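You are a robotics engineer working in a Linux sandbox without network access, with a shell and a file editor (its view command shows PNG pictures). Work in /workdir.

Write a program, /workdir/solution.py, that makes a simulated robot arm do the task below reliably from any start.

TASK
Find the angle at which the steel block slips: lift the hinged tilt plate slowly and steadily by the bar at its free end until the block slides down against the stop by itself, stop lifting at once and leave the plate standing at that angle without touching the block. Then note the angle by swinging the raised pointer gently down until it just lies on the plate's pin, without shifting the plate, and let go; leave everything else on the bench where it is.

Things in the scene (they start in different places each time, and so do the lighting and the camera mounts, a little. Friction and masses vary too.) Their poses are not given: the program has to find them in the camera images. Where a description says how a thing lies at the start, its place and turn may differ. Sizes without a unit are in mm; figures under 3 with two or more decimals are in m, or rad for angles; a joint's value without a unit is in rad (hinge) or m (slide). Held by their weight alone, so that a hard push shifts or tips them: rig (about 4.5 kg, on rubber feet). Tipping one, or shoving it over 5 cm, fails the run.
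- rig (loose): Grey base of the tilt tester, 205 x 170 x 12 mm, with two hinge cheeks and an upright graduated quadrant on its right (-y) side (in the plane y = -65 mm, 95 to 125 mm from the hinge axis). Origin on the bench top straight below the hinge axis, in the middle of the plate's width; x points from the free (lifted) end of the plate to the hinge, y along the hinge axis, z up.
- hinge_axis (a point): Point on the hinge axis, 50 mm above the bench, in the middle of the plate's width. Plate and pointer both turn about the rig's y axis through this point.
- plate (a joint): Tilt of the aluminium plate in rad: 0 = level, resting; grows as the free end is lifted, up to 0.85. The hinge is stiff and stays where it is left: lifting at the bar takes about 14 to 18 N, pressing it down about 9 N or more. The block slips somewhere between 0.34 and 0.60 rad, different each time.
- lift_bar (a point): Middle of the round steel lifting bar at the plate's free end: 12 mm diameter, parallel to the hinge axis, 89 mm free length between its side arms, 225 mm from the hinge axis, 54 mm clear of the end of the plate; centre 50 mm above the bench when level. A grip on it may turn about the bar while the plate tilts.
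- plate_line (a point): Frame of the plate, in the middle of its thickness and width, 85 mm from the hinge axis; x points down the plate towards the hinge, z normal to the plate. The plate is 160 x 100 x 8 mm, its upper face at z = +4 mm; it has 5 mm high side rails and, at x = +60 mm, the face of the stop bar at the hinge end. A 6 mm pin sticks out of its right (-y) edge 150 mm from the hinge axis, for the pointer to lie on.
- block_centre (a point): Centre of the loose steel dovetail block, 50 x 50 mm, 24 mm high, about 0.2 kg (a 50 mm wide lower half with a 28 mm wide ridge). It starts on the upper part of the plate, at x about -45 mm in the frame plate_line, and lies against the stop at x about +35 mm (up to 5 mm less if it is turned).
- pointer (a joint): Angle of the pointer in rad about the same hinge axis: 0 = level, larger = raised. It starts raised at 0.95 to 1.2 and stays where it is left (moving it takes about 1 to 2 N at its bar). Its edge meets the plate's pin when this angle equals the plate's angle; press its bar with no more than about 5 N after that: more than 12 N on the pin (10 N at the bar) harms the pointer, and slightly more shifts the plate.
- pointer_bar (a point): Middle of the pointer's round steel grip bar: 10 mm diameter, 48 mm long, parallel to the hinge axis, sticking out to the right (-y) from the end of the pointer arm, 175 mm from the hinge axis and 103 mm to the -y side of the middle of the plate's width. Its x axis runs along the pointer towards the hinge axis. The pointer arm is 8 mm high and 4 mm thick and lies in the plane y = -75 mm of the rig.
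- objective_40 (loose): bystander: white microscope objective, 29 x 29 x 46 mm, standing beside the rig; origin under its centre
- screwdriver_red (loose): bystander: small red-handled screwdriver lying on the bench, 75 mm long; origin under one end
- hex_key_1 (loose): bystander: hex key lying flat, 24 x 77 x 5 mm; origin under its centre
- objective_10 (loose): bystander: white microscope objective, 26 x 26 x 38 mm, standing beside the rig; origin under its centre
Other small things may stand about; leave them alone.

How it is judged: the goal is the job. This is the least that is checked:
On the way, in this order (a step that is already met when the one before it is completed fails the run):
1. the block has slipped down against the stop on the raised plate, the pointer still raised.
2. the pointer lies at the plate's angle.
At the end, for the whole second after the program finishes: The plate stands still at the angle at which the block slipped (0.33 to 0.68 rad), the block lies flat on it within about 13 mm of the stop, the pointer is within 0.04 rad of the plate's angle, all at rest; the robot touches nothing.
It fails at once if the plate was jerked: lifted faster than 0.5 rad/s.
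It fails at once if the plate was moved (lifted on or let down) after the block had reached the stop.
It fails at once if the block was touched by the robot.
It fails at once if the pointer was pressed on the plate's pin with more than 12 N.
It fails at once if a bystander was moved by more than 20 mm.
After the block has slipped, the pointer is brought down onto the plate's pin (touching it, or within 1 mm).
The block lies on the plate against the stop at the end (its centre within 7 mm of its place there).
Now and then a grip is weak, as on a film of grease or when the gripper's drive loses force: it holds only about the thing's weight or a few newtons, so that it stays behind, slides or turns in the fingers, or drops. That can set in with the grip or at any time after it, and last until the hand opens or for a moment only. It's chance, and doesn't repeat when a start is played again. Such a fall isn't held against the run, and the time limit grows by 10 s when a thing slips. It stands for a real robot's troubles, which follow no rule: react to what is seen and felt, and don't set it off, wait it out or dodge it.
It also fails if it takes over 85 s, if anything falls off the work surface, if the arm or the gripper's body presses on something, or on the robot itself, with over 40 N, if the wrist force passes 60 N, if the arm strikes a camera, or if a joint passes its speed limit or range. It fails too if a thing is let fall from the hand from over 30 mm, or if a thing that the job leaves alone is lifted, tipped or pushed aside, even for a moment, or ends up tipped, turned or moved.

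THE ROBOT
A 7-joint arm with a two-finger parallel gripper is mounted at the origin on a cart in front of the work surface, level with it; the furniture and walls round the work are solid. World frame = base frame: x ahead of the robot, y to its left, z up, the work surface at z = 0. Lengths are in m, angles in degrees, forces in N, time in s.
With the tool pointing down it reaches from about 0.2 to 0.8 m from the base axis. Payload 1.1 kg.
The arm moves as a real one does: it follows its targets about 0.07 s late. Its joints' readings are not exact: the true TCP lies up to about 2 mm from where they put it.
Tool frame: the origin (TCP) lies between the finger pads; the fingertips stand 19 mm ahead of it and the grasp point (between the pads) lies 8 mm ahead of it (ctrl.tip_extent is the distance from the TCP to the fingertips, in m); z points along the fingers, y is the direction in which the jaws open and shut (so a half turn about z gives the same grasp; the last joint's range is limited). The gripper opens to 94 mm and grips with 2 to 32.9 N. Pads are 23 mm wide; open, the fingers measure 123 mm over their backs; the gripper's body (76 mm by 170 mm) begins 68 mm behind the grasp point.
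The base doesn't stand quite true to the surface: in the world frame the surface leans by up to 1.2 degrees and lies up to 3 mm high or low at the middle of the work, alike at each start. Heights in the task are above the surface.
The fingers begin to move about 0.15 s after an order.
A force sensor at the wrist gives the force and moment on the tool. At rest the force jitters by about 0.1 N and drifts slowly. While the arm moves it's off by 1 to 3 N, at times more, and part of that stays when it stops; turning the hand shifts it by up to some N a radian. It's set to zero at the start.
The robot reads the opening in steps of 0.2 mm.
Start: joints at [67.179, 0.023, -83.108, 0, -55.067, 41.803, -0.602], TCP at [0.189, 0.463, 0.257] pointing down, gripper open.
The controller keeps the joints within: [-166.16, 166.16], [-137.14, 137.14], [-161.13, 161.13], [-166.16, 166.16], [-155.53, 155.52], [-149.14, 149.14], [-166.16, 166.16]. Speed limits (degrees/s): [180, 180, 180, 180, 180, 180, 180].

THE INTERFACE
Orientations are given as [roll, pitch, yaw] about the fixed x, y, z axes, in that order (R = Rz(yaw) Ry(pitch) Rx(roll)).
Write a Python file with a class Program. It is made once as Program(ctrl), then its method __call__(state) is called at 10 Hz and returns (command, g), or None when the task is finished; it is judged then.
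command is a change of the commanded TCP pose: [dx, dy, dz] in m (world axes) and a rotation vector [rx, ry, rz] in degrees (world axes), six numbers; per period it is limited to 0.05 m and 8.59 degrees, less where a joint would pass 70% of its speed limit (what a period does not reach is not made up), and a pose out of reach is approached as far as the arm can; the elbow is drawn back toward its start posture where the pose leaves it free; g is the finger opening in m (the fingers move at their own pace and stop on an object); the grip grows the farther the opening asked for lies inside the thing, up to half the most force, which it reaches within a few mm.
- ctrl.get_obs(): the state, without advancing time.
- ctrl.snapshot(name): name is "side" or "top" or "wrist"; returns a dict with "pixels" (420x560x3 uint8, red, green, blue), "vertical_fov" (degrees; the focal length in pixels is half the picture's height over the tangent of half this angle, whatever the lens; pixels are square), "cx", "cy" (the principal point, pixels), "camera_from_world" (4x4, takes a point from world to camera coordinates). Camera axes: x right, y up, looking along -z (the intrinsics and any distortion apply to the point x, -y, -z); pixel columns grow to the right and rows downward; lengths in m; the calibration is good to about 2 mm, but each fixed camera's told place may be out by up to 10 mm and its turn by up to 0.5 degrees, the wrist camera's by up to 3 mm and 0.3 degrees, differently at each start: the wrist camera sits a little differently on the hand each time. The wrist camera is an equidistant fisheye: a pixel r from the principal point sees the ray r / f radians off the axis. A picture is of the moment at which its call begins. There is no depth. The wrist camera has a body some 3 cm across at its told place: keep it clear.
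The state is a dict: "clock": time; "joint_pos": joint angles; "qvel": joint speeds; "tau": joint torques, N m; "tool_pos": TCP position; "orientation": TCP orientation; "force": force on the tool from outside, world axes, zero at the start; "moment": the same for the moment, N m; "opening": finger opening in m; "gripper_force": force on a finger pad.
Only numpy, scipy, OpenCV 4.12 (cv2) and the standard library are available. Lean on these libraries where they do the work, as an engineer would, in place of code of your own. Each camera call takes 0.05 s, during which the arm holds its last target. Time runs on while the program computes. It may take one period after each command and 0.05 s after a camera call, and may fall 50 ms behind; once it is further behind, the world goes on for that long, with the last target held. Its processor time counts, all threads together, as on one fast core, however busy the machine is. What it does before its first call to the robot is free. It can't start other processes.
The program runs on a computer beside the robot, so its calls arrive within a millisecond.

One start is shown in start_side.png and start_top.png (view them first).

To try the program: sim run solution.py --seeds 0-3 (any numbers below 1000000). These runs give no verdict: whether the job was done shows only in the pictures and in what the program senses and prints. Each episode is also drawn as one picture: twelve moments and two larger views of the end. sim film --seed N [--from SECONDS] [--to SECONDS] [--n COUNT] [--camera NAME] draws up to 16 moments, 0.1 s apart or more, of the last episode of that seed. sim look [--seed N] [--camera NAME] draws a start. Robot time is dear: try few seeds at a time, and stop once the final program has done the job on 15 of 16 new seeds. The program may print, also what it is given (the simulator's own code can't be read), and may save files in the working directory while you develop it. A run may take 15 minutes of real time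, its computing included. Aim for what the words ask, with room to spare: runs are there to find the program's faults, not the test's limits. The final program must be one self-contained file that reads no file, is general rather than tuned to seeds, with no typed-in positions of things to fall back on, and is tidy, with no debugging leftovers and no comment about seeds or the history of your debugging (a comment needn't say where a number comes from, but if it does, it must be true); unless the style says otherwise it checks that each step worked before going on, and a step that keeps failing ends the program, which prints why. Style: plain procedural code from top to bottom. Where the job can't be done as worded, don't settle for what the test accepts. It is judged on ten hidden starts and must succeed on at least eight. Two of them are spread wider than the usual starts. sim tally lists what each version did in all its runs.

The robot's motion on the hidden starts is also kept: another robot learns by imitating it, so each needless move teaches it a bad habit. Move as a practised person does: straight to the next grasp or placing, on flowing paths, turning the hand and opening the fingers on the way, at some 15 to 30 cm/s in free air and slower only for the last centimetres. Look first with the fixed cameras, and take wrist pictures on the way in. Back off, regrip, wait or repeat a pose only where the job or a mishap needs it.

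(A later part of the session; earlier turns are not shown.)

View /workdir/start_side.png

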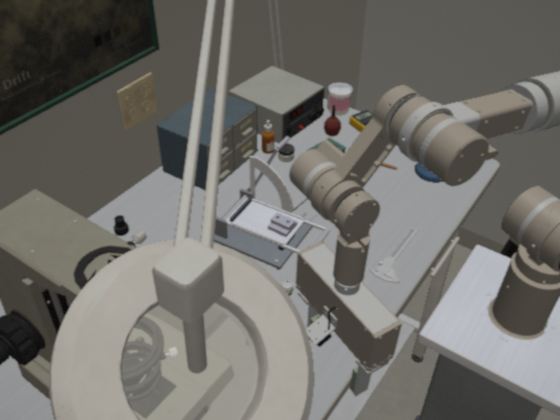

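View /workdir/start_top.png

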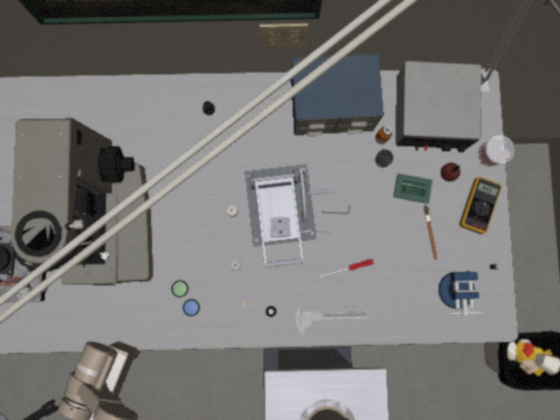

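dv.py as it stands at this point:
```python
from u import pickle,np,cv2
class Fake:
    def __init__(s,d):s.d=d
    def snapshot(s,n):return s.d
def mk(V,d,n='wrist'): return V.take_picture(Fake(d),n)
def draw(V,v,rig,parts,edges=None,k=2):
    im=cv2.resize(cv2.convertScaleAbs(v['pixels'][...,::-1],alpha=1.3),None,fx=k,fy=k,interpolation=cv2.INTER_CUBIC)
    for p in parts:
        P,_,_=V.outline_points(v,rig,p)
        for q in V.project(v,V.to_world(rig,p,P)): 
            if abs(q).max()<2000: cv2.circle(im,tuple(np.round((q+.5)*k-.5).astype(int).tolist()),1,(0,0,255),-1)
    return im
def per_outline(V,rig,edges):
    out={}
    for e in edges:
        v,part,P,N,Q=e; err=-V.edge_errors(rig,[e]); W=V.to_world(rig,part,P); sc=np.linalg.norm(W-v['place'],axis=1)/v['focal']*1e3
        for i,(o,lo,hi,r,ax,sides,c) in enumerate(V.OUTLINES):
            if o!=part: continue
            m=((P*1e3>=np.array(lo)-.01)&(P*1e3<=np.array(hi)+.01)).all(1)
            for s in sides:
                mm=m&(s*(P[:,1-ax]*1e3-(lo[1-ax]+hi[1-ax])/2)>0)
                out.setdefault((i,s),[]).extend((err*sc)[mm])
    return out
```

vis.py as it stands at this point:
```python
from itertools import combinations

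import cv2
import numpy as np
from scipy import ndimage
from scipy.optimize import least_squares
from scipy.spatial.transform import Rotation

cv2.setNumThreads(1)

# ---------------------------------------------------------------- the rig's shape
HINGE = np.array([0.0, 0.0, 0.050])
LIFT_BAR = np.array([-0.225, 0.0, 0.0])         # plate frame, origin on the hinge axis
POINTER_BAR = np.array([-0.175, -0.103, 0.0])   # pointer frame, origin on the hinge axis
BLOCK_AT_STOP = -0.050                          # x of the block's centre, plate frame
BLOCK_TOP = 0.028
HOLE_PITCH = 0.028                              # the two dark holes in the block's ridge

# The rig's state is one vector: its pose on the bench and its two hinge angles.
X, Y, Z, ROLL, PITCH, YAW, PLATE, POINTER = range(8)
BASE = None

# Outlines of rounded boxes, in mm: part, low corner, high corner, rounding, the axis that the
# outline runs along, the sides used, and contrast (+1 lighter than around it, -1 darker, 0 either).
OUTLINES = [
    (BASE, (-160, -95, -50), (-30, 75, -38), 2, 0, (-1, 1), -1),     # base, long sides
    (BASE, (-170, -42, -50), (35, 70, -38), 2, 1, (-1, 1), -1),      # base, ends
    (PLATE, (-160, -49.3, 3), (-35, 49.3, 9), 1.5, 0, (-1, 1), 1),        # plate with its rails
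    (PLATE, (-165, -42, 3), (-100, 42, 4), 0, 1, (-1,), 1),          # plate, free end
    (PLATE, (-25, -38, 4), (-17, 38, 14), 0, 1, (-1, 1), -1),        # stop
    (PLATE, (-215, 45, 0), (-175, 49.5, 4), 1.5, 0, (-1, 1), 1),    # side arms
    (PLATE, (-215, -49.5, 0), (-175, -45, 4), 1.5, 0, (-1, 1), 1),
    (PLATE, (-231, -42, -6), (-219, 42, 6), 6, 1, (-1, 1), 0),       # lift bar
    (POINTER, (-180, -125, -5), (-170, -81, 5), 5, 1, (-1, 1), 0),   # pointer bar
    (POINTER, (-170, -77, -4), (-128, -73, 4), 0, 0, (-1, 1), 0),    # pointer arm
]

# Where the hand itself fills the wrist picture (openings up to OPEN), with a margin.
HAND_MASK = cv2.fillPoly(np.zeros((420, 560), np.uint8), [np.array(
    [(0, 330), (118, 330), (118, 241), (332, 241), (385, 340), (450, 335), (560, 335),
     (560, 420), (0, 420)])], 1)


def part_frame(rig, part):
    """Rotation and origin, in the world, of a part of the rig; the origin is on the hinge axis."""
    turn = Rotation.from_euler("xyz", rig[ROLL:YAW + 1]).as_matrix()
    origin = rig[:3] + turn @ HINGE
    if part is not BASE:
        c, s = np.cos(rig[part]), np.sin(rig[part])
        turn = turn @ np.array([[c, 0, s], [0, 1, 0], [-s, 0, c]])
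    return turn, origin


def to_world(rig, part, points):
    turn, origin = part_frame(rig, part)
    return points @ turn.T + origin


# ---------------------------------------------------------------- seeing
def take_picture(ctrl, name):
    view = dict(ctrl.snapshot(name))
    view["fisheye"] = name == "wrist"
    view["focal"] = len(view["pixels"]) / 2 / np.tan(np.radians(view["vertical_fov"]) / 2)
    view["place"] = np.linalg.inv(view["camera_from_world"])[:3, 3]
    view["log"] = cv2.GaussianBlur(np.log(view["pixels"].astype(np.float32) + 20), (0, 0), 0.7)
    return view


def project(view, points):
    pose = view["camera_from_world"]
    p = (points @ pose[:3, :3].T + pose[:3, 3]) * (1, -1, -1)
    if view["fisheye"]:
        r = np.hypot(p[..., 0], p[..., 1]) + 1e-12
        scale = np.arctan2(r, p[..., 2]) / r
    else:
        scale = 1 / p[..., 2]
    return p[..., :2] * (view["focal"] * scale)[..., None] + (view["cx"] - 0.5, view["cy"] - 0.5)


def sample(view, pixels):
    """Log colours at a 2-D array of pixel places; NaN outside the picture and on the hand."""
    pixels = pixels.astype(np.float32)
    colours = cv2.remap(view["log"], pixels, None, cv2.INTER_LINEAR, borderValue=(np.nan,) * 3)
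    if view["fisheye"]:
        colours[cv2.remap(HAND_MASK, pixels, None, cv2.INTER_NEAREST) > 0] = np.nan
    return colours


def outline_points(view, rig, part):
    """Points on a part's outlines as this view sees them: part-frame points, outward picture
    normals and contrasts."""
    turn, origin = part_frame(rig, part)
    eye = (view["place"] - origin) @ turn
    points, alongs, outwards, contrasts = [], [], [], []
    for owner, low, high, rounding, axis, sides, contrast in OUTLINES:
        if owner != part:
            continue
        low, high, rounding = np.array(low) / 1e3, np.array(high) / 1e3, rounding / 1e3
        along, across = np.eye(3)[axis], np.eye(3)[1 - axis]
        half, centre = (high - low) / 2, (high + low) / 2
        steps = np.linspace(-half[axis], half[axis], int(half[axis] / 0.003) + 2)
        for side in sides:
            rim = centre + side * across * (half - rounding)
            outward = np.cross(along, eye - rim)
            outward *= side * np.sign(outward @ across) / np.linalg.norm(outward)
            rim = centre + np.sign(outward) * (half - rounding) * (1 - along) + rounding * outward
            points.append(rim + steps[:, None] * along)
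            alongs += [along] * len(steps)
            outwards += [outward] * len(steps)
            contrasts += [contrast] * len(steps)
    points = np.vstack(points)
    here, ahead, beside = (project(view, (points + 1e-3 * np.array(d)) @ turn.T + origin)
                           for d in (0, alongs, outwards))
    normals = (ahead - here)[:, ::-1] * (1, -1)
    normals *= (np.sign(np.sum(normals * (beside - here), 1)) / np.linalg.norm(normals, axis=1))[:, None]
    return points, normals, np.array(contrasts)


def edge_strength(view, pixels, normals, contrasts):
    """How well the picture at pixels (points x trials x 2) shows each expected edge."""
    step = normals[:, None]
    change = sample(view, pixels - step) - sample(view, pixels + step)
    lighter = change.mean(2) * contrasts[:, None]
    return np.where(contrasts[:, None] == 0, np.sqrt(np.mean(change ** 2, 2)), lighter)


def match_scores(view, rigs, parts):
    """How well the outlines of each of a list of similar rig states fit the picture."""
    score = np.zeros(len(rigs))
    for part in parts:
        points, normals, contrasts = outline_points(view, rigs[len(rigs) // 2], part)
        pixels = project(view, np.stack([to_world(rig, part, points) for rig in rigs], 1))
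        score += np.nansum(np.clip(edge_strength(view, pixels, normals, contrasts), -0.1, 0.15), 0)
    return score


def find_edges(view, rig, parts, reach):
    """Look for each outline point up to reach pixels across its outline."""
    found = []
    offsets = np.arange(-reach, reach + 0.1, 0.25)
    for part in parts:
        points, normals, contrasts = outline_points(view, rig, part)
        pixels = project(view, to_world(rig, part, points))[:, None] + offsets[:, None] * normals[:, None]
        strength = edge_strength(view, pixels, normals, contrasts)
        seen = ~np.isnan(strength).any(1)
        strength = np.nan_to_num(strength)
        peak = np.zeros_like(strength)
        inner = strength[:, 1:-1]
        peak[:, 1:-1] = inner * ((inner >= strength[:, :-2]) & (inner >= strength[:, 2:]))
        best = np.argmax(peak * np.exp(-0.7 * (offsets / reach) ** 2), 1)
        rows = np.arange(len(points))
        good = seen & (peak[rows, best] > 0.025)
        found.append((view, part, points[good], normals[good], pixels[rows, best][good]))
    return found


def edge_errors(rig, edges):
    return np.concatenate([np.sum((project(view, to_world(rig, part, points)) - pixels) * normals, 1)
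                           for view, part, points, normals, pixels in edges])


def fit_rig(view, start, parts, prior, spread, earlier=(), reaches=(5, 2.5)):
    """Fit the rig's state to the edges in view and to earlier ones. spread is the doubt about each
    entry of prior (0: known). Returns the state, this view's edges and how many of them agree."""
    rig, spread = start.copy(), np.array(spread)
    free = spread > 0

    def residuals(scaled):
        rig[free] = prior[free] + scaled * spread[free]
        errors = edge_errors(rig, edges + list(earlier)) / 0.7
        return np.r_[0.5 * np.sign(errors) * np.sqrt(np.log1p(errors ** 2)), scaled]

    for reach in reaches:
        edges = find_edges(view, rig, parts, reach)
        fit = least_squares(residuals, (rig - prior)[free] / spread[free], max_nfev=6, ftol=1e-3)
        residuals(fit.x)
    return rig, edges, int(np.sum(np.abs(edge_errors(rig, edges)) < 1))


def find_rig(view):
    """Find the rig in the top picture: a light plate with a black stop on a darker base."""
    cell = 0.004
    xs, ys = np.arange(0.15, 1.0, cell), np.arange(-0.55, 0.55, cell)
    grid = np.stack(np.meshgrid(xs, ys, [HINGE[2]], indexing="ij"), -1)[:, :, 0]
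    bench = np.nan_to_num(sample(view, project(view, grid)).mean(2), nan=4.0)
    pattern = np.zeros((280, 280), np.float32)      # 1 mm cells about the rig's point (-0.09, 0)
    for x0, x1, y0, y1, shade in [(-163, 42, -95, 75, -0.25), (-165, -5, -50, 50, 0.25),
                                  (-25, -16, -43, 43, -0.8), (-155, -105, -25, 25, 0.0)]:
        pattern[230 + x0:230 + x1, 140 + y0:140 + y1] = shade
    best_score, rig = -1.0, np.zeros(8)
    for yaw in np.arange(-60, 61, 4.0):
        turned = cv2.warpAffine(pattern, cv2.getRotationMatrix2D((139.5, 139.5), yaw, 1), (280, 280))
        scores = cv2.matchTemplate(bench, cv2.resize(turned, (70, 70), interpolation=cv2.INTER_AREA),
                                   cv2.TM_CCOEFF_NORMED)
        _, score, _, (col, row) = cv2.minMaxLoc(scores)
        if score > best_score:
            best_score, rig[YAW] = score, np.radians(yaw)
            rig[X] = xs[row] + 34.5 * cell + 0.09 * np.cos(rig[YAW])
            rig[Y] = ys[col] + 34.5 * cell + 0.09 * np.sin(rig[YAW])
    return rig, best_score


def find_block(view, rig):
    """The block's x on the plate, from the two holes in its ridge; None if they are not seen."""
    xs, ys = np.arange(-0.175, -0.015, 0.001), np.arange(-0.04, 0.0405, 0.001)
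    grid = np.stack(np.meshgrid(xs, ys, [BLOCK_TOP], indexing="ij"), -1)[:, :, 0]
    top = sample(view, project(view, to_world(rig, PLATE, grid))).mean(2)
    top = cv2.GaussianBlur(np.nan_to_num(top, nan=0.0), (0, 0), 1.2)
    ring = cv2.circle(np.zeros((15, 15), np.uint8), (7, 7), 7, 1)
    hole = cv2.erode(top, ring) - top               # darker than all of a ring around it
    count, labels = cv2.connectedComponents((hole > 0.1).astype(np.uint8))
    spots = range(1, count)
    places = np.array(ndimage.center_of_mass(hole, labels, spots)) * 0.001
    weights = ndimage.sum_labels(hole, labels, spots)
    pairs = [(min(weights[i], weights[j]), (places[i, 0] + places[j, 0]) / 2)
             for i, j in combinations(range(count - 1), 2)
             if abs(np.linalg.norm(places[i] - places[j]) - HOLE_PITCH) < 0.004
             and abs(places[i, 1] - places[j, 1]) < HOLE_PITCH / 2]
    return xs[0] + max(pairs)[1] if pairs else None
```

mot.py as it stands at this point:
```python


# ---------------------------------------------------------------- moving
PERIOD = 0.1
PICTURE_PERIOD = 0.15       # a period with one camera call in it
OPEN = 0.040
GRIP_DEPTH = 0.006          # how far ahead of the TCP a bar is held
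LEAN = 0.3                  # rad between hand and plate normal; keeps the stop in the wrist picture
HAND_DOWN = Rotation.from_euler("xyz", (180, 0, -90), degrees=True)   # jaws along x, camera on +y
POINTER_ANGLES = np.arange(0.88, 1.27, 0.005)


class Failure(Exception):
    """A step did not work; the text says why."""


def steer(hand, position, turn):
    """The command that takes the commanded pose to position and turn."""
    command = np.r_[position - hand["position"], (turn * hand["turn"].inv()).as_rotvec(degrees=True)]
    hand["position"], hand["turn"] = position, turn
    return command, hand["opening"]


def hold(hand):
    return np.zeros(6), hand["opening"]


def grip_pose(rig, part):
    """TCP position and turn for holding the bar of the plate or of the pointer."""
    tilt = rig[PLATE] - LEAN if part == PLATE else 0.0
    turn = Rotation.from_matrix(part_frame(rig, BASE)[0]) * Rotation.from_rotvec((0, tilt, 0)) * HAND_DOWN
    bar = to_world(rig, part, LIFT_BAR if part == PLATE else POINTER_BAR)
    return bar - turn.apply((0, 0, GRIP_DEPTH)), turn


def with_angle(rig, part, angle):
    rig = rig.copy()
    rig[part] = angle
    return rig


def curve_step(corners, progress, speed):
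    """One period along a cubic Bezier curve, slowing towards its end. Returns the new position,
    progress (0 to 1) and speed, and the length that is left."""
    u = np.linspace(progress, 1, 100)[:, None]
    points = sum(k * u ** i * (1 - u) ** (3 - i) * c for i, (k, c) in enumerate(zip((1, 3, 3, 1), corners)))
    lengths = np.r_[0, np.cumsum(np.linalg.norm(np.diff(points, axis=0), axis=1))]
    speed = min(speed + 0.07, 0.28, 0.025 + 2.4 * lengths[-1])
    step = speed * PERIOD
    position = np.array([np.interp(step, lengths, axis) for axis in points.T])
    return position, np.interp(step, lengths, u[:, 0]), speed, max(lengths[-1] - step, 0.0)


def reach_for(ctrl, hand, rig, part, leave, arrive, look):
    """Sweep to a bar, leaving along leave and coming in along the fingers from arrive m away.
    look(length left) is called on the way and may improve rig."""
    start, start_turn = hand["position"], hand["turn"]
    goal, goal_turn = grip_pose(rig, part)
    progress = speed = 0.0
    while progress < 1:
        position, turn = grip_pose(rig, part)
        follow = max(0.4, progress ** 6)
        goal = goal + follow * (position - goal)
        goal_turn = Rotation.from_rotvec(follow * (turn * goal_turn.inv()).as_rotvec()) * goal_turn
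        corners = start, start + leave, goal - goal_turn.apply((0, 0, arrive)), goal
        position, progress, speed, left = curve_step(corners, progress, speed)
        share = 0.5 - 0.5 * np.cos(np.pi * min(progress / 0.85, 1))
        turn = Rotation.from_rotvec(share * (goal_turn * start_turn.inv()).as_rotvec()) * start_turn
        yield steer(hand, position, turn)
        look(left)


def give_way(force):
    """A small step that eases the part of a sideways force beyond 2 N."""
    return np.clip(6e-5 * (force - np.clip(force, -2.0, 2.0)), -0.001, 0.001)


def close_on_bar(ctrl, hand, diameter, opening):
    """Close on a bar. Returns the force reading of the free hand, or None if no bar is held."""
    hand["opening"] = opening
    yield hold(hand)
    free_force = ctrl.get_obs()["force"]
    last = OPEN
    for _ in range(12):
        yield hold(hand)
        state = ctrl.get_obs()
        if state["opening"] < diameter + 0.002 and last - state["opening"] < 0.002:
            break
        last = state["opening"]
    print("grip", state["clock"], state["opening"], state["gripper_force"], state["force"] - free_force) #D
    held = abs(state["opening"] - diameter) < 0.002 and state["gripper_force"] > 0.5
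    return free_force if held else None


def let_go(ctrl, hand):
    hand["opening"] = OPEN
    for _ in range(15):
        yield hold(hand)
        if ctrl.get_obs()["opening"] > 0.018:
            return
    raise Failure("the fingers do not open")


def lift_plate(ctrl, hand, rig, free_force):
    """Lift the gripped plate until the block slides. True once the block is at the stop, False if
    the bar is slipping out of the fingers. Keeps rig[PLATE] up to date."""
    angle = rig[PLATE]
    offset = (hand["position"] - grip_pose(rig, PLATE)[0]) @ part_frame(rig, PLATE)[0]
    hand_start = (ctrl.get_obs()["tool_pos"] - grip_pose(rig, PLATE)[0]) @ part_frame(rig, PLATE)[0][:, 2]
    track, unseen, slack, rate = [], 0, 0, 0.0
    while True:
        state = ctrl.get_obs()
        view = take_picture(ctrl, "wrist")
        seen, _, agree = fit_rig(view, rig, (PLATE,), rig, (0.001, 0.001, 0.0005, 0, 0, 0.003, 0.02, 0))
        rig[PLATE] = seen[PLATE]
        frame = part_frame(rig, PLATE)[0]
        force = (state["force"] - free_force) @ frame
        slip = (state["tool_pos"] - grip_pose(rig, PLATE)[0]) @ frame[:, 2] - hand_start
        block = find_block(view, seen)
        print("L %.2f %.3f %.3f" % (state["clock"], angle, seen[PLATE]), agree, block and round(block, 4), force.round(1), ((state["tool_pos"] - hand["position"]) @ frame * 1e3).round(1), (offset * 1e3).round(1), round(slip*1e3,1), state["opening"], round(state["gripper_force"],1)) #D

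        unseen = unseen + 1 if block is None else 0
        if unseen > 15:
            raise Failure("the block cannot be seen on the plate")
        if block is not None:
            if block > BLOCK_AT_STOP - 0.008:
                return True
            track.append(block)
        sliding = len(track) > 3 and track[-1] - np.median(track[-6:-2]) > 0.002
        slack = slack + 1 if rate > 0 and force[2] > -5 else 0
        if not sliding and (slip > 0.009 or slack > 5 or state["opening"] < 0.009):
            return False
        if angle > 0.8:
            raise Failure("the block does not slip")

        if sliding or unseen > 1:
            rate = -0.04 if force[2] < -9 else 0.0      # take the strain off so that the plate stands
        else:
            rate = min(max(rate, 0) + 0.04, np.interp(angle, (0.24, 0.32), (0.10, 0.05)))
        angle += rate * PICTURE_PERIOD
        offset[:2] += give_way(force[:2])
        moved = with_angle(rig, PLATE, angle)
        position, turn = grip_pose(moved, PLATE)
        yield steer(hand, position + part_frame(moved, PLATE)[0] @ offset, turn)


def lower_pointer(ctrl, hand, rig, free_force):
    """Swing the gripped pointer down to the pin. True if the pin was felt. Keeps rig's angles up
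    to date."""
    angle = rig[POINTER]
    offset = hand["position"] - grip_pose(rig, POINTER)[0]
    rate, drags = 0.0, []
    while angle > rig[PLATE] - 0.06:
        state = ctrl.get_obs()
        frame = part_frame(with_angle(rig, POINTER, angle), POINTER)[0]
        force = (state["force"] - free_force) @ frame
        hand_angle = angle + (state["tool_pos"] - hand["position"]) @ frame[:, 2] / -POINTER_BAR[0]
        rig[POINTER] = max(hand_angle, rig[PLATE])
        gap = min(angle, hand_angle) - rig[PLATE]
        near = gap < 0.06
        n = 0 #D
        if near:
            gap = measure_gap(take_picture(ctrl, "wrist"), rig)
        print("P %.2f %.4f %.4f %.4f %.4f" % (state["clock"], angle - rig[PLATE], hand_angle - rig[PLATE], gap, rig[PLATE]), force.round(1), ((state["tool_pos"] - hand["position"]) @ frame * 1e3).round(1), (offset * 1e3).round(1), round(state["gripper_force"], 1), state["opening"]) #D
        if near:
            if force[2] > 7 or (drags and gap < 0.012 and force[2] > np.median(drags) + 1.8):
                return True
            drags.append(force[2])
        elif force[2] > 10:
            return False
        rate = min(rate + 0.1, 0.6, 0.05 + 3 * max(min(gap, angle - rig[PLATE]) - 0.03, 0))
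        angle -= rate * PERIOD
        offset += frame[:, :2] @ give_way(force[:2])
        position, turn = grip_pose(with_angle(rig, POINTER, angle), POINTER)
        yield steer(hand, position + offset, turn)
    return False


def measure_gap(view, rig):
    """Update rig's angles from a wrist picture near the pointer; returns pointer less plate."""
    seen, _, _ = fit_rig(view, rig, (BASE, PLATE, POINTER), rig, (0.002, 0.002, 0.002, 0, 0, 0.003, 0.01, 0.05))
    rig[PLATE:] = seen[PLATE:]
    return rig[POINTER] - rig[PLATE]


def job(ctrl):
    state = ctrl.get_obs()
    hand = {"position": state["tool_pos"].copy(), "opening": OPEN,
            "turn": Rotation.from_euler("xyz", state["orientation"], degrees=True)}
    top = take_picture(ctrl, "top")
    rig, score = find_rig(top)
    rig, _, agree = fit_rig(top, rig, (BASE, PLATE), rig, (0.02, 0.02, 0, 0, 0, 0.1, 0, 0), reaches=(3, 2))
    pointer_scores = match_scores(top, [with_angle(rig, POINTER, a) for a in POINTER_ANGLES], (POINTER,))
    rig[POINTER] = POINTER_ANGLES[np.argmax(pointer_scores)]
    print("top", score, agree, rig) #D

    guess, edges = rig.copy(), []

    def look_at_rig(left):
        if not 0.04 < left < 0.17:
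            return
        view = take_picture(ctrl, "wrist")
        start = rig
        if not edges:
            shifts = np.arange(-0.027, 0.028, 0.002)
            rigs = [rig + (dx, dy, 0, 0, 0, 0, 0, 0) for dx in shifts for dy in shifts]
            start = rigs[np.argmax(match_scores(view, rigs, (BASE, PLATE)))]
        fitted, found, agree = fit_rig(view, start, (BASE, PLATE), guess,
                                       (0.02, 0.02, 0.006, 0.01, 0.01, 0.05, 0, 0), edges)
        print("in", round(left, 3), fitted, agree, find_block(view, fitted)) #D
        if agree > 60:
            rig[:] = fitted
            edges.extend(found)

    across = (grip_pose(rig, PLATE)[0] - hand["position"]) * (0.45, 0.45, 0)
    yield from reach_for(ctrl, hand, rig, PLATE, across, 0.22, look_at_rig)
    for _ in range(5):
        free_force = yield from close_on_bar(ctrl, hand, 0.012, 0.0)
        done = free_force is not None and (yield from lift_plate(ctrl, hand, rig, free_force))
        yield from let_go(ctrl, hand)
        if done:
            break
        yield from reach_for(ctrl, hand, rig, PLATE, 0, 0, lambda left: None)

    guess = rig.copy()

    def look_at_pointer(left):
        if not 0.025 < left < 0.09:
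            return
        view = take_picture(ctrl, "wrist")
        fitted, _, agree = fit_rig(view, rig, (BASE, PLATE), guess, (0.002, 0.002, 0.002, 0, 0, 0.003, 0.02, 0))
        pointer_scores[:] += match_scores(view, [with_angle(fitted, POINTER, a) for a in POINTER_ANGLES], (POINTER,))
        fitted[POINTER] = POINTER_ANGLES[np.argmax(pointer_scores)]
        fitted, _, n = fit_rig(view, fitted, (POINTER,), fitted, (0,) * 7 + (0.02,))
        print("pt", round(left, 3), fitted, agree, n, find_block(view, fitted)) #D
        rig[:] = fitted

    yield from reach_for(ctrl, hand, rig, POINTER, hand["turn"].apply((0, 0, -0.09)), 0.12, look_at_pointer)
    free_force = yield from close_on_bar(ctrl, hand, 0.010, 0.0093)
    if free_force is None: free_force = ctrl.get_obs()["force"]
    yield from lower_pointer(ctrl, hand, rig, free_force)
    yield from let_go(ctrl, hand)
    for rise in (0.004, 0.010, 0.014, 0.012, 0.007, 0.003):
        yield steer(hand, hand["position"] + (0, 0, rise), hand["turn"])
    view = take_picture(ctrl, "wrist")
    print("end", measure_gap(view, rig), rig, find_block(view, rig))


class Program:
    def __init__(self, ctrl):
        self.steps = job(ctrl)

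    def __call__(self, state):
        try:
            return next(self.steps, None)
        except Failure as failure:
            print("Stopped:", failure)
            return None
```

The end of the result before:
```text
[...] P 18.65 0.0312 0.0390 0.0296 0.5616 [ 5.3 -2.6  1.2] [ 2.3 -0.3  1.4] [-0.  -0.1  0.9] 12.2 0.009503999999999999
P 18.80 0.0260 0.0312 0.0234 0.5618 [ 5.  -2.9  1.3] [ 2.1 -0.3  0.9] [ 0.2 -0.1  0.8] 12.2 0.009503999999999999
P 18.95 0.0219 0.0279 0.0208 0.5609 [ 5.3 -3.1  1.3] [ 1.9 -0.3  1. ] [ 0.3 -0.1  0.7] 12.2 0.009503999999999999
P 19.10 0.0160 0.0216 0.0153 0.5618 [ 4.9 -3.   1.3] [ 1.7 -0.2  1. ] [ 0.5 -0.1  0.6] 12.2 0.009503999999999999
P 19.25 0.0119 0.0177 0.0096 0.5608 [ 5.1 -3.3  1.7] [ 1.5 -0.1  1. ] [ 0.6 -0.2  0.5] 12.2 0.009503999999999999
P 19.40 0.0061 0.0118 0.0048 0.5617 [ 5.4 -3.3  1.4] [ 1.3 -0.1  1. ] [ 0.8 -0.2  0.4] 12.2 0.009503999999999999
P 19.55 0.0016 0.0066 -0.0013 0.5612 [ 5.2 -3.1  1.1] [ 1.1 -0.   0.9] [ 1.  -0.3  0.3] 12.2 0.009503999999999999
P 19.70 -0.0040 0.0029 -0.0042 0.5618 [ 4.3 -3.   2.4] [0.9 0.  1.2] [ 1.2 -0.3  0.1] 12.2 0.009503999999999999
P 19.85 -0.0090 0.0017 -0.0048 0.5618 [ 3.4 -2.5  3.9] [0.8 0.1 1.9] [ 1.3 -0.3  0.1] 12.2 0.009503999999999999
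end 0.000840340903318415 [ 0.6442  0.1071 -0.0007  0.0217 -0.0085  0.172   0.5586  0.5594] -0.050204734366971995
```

```bash
cd /workdir; cat >> dv.py <<'E'
def load(k):
    pics,log=pickle.load(open(f'd/r{k}.pkl','rb'))
    return [(n,a,dict(d,pixels=cv2.imdecode(d['pixels'],1))) for n,a,d in pics],log
def crop(V,v,rig,parts,box=(230,110,560,350),k=3):
    return draw(V,v,rig,parts,k=k)[box[1]*k:box[3]*k,box[0]*k:box[2]*k]
E
cat > t3.py <<'E'
from dv import *
import vis as V
ims=[]
for k,base,L in((2,[0.6441,0.1069,0.0009,0.0217,-0.0085,0.1731],[(3.85,0),(5.65,.15),(5.8,.178),(13.5,.52)]),(1,[0.6851,0.1065,0.0018,0.0141,-0.007,-0.2564],[(4.2,.04),(11.7,.535)])):
    P,_=load(k)
    for t,a in L:
        d=min(P,key=lambda p:abs(p[1]['clock']-t))[2];v=mk(V,d);r=np.r_[base,a,1.1]
        r,e,n=V.fit_rig(v,r,(6,),r,(0.001, 0.001, 0.0005, 0, 0, 0.003, 0.02, 0));print(r,n,{k:(len(x),round(float(np.median(x)),1)) for k,x in per_outline(V,r,e).items() if len(x)})
        ims.append(crop(V,v,r,(6,None)))
cv2.imwrite('m.png',np.vstack([np.hstack(ims[i:i+2]) for i in(0,2,4)]))
E
python3 t3.py
```

View /workdir/m.png

```text
[ 0.6443  0.1076  0.0004  0.0217 -0.0085  0.1721 -0.0024  1.1   ] 90 {(2, -1): (19, -0.6), (2, 1): (22, -0.3), (3, -1): (10, -0.2), (4, -1): (14, 0.6), (4, 1): (14, 0.2), (5, -1): (8, 0.0), (5, 1): (8, 0.4), (7, -1): (5, 0.0), (7, 1): (5, -0.0)}
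[ 0.6445  0.1076  0.0005  0.0217 -0.0085  0.1716  0.1474  1.1   ] 92 {(2, -1): (19, -0.4), (2, 1): (22, -0.2), (3, -1): (10, -0.3), (4, -1): (14, 0.6), (4, 1): (14, 0.3), (5, -1): (8, 0.0), (5, 1): (8, 0.4), (7, -1): (5, 0.1), (7, 1): (5, 0.0)}
[ 0.6446  0.1073  0.0006  0.0217 -0.0085  0.1706  0.1715  1.1   ] 92 {(2, -1): (19, -0.3), (2, 1): (22, -0.3), (3, -1): (10, -0.2), (4, -1): (14, 0.5), (4, 1): (13, 0.4), (5, -1): (8, -0.1), (5, 1): (8, 0.4), (7, -1): (5, 0.1), (7, 1): (5, -0.1)}
[ 0.6451  0.1074  0.0008  0.0217 -0.0085  0.1702  0.5166  1.1   ] 79 {(2, -1): (17, -0.2), (2, 1): (22, -0.3), (3, -1): (10, -0.1), (4, -1): (14, 0.4), (4, 1): (13, 0.9), (5, -1): (8, -0.5), (5, 1): (8, 0.8), (7, -1): (4, -0.1), (7, 1): (4, -0.1)}
[ 0.6845  0.1067  0.0015  0.0141 -0.007  -0.257   0.0379  1.1   ] 85 {(2, -1): (19, -0.5), (2, 1): (22, -0.7), (3, -1): (11, -0.2), (4, -1): (14, 0.6), (4, 1): (14, 0.2), (5, -1): (8, 0.2), (5, 1): (8, 0.2), (7, -1): (5, 0.1), (7, 1): (5, -0.2)}
[ 0.6854  0.1067  0.0011  0.0141 -0.007  -0.2543  0.5313  1.1   ] 85 {(2, -1): (19, -0.4), (2, 1): (22, 0.2), (3, -1): (11, 0.1), (4, -1): (9, 1.1), (4, 1): (9, -0.1), (5, -1): (8, 0.2), (5, 1): (8, -0.2), (7, -1): (5, -0.2), (7, 1): (5, 0.1)}
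```

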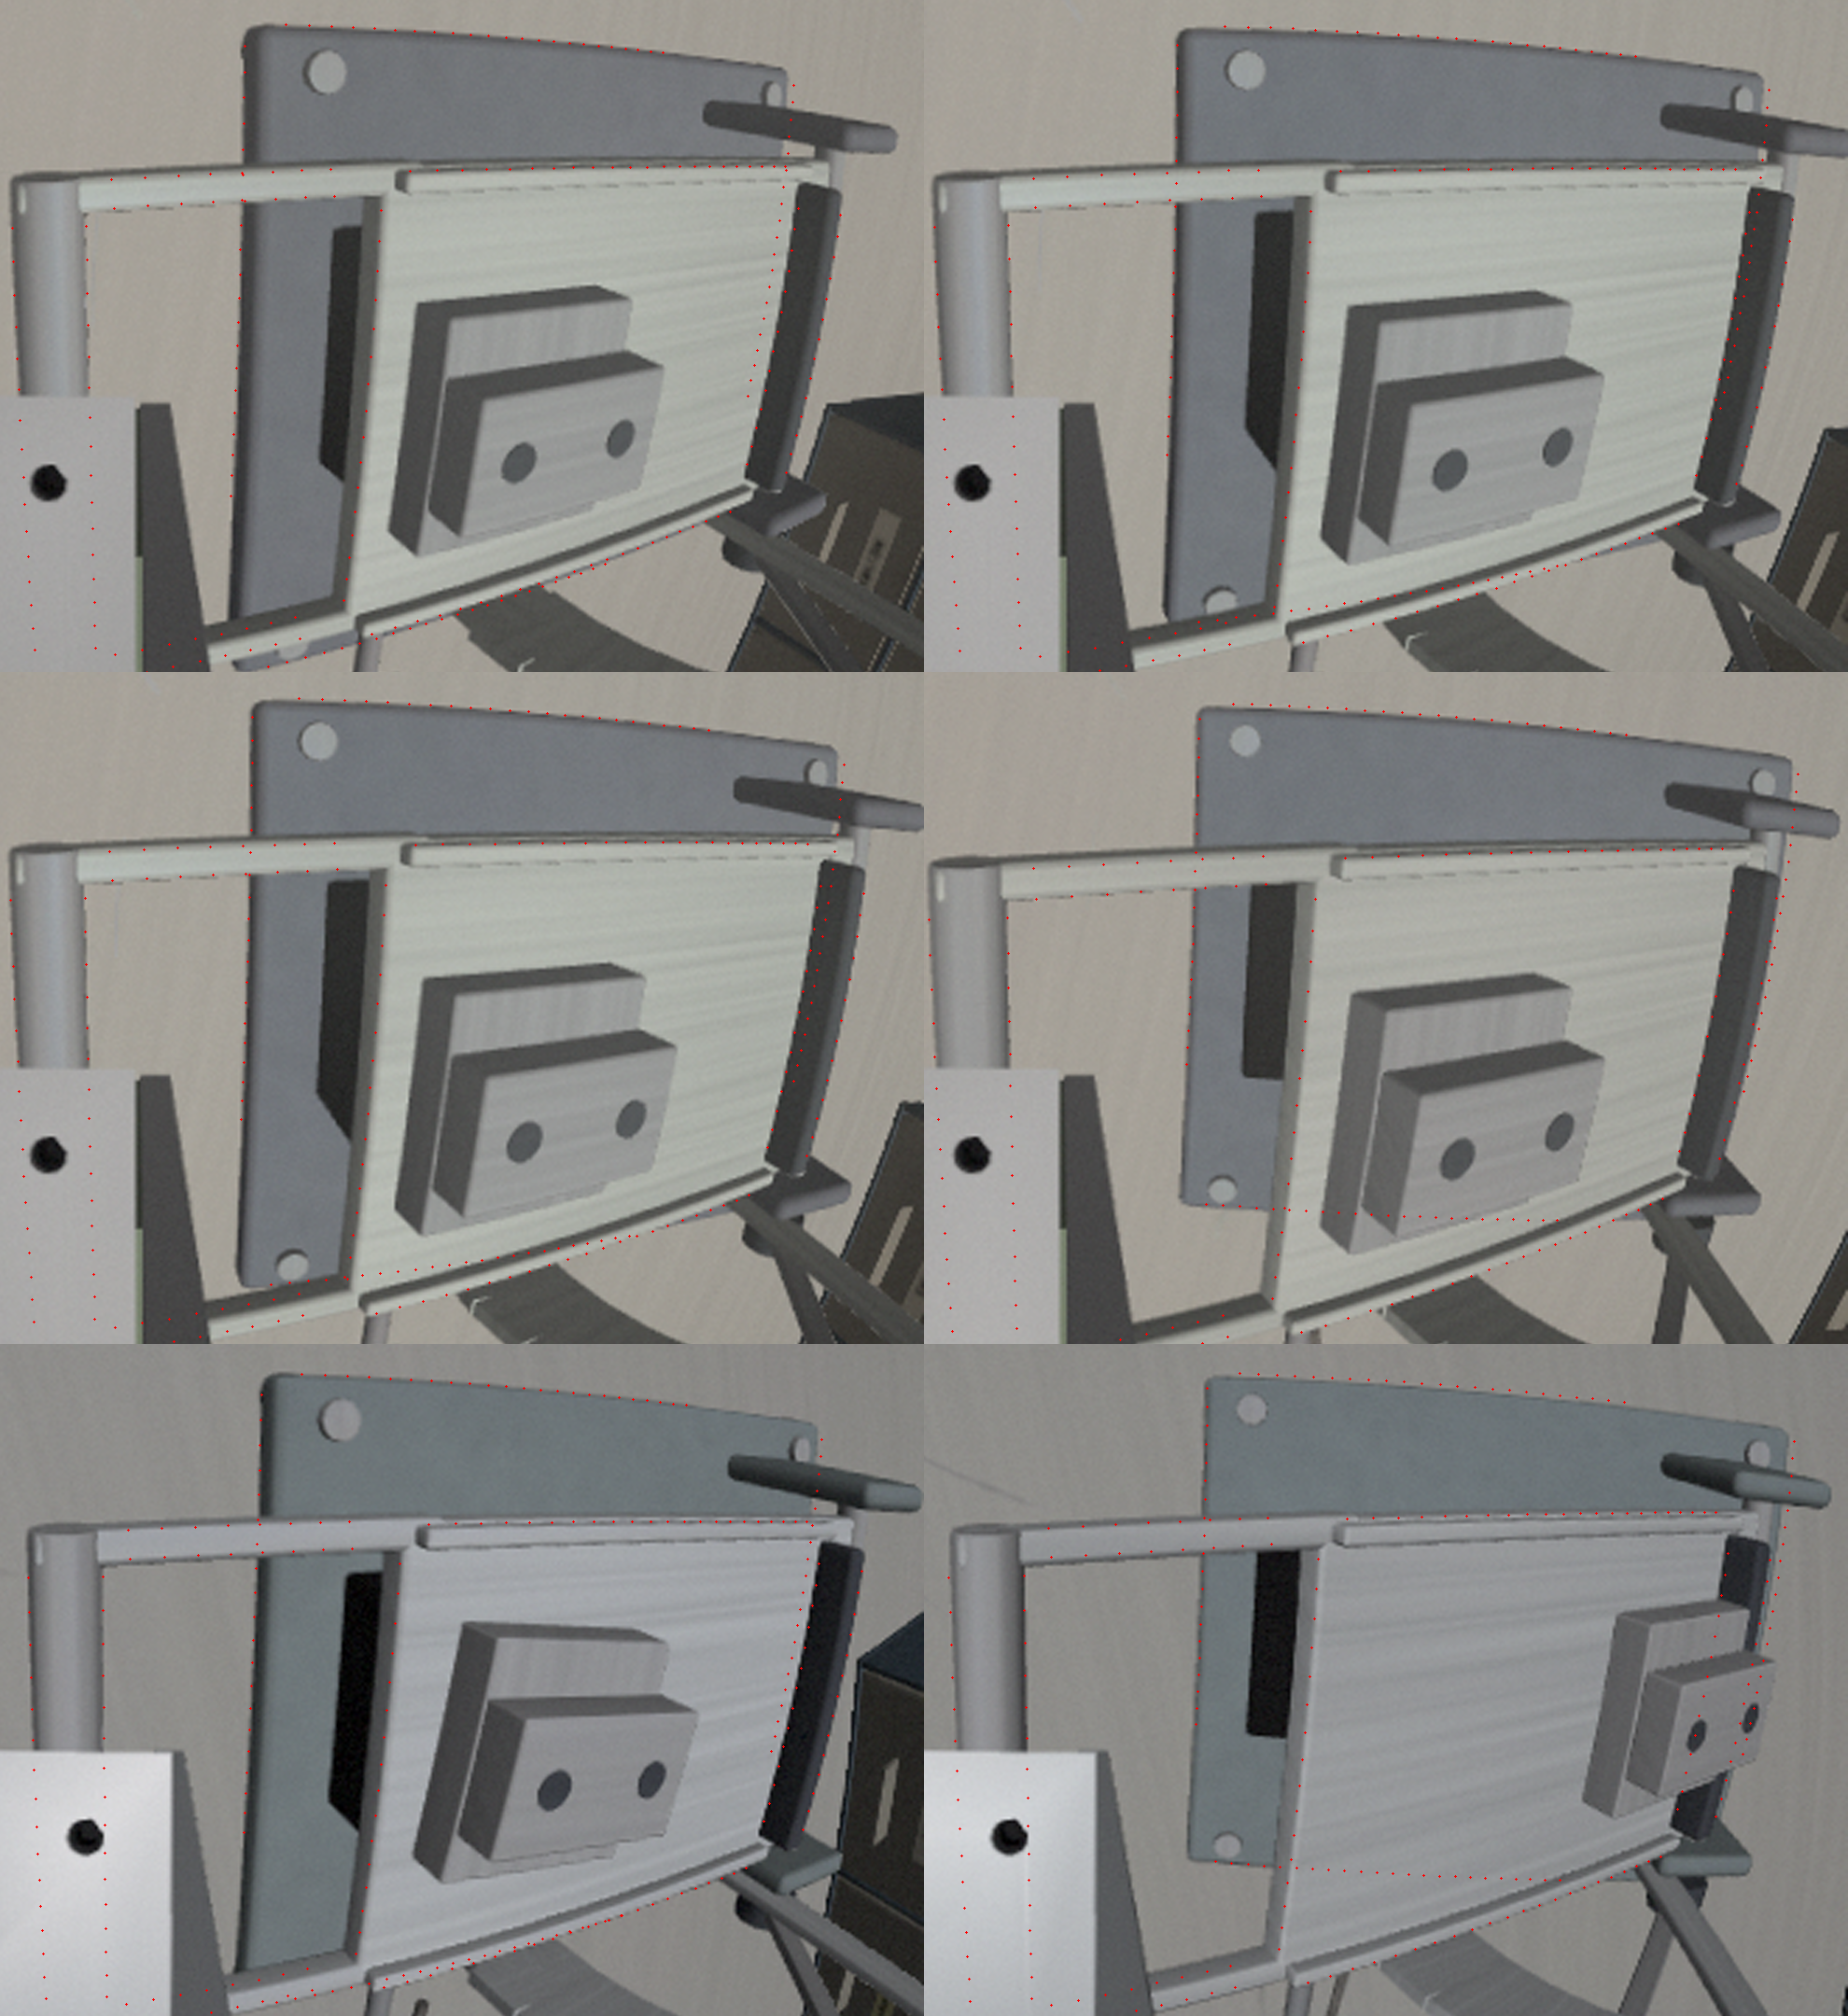

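```bash
cd /workdir; python3 - <<'E'
s=open('vis.py').read()
s=s.replace("(-215, 45, 0), (-175, 49.5, 4)","(-215, 44.6, 0), (-175, 49.6, 4)").replace("(-215, -49.5, 0), (-175, -45, 4)","(-215, -49.6, 0), (-175, -44.6, 4)")
s=s.replace("(-231, -42, -6), (-219, 42, 6)","(-231, -44, -6), (-219, 44, 6)")
s=s.replace("np.zeros((15, 15), np.uint8), (7, 7), 7, 1","np.zeros((13, 13), np.uint8), (6, 6), 6, 1")
s=s.replace('''# ---------------------------------------------------------------- seeing
''','''def with_angle(rig, part, angle):
    rig = rig.copy()
    rig[part] = angle
    return rig


# ---------------------------------------------------------------- seeing
''')
s+='''

def measure_angle(view, rig, part):
    """The rig's state with the angle of part as view shows it, up to 0.07 rad from that in rig."""
    changes = np.arange(-0.07, 0.071, 0.004)
    rigs = [with_angle(rig, part, rig[part] + change) for change in changes]
    scores = match_scores(view, rigs, (part,))
    start = rigs[np.argmax(scores * (1 - 2 * np.abs(changes)))]
    if part == PLATE:
        return fit_rig(view, start, (PLATE,), start, (0.001, 0.001, 0.0005, 0, 0, 0.003, 0.02, 0), reaches=(3, 2))[0]
    return fit_rig(view, start, (BASE, PLATE, POINTER), start, (0.002, 0.002, 0.002, 0, 0, 0.003, 0.01, 0.03), reaches=(3, 2))[0]
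'''
open('vis.py','w').write(s)
E
cat > t4.py <<'E'
from dv import *
import vis as V,time
from scipy.spatial.transform import Rotation as R
ims=[]
for k,base,T,TP,b2 in((2,[0.6441,0.1069,0.0009,0.0217,-0.0085,0.1731],(3.5,14.6),(18.3,25),[ 0.6442,0.1071,-0.0007,0.0217,-0.0085,0.172,.558]),(1,[0.6851,0.1065,0.0018,0.0141,-0.007,-0.2564],(3.25,11.8),(15.5,25),[ 0.6848,0.1056,-0.0008,0.0141,-0.007,-0.2568,.543])):
    P,_=load(k);r=np.r_[base,0,1.1];out=[]
    for n,st,d in P:
        if not T[0]<st['clock']<T[1]:continue
        v=mk(V,d);tu,o=V.part_frame(r,None);p=(st['tool_pos']+R.from_euler('xyz',st['orientation'],degrees=True).apply((0,0,.006))-o)@tu;a=np.arctan2(p[2],-p[0])
        t=time.time();S=[V.measure_angle(v,V.with_angle(r,6,a+e),6) for e in(0,.05,-.04)]
        out.append([(s[6]-a)*225 for s in S]+[(V.find_block(v,S[0]) or 0)*1e3,(time.time()-t)/3*1e3])
    out=np.array(out);print(np.round(out[::4],1).T,np.round(out.min(0),1),np.round(out.max(0),1),out[-5:,3])
    r=np.r_[b2,0]
    for n,st,d in P:
        if not TP[0]<st['clock']:continue
        v=mk(V,d);p=(st['tool_pos']-[0,0,.006]-o)@tu;a=min(np.arctan2(p[2],-p[0]),.62)
        S=[V.measure_angle(v,V.with_angle(r,7,a+e),7) for e in(0,.04,-.04)];print(round(a,4),np.array([s[7]-s[6] for s in S]),S[0][6].round(4))
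    ims+=[crop(V,mk(V,P[-2][2]),V.measure_angle(mk(V,P[-2][2]),V.with_angle(r,7,r[6]),7),(None,6,7),(170,20,480,290)),crop(V,v,S[2],(None,6,7),(170,20,480,290))]
cv2.imwrite('m.png',np.vstack([np.hstack(ims[i:i+2]) for i in(0,2)]))
E
python3 t4.py
```

View /workdir/m.png

```text
[[  -9.7  -10.7  -11.   -11.   -10.6    2.4    0.1   -2.3   -0.9   -2.9   -1.4    5.1    4.9    4.9    1.8    5.     5. ]
 [  -2.3   -2.7   -2.3   -2.7   -2.5    5.3    5.3    5.2    5.2    5.2    5.1    5.2    5.     5.     5.     5.     4.9]
 [  -9.8  -10.7  -11.   -11.2  -10.6    2.4    0.1   -2.3   -0.9   -2.9   -1.4    5.1    4.9    4.8    1.8    4.9    5.1]
 [-126.9 -126.8 -126.8 -127.  -126.9 -129.3 -128.1 -126.6 -127.6 -126.4 -127.2 -131.9 -131.8 -131.8 -129.2 -131.9 -105.5]
 [  12.2   10.9   12.2   11.4   11.6   11.    10.6   10.5   10.3   11.9   10.3    9.7   10.1    9.5   10.6    9.5    9.4]] [ -11.3   -2.8  -11.3 -132.     9.2] [  5.2   5.4   5.2 -50.2  13.3] [-130.9024 -123.001  -105.4975  -77.1736  -50.1659]
0.62 [0.056 0.056 0.056] 0.5607
0.6073 [0.0367 0.0367 0.0367] 0.5602
0.5971 [0.0245 0.0262 0.0245] 0.5606
0.5894 [0.019 0.019 0.019] 0.5624
0.5852 [0.0153 0.0153 0.0153] 0.5603
0.5798 [0.009  0.0109 0.009 ] 0.5612
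0.5749 [0.0044 0.0044 0.0044] 0.5602
0.5698 [-0.0001 -0.0001  0.0003] 0.5614
0.5641 [-0.0064 -0.006  -0.0064] 0.5606
0.561 [-0.0093 -0.0093 -0.0087] 0.5616
0.5597 [-0.0088 -0.0088 -0.0089] 0.5607
0.62 [-0.001   0.0363 -0.0016] 0.5577
[[  -0.2   -0.8   -0.3   -0.1   -0.1    0.     0.1    0.1    0.3    0.3    0.3    0.4    0.2    0.5   -0.3]
 [  -0.3   -0.9   -0.3   -0.1   -0.1    0.1    0.     0.1    0.3    0.3    0.4    0.4    0.1    0.5   -0.1]
 [  -0.2   -0.9   -0.2   -0.1   -0.1    0.    -0.1    0.1    0.3    0.3    0.3    0.4    0.2    0.5   -0.3]
 [-128.7 -128.7 -128.7 -128.7 -128.9 -128.8 -128.9 -128.9 -128.9 -129.  -128.9 -128.9 -129.  -126.8  -51.8]
 [  11.1   10.8   11.    10.3    9.6   10.6    9.7    9.7    9.7    9.5    9.2    9.9    9.7    9.7    9.6]] [  -1.1   -1.2   -1.1 -129.1    9.1] [  0.7   0.7   0.7 -51.8  12. ] [-126.8346 -116.19    -96.0475  -66.4247  -51.781 ]
0.6066 [0.0787 0.0787 0.0787] 0.5435
0.5943 [0.0649 0.0649 0.0649] 0.544
0.5837 [0.0539 0.0554 0.0554] 0.5434
0.5763 [0.0463 0.0463 0.0463] 0.5423
0.5703 [0.0403 0.0403 0.0403] 0.545
0.5646 [0.0362 0.0367 0.0362] 0.543
0.5594 [0.0315 0.0315 0.0315] 0.5426
0.5539 [0.0246 0.0246 0.0246] 0.5432
0.5482 [0.0193 0.0193 0.0193] 0.5421
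0.5428 [0.0136 0.0136 0.0136] 0.5438
0.5373 [0.0076 0.0076 0.0076] 0.5433
0.5319 [0.0025 0.0025 0.0025] 0.541
0.5258 [-0.0038 -0.0038 -0.0038] 0.5429
0.5218 [-0.0087 -0.0087 -0.0087] 0.5426
0.62 [-0.0031  0.0438 -0.0039] 0.5429
```

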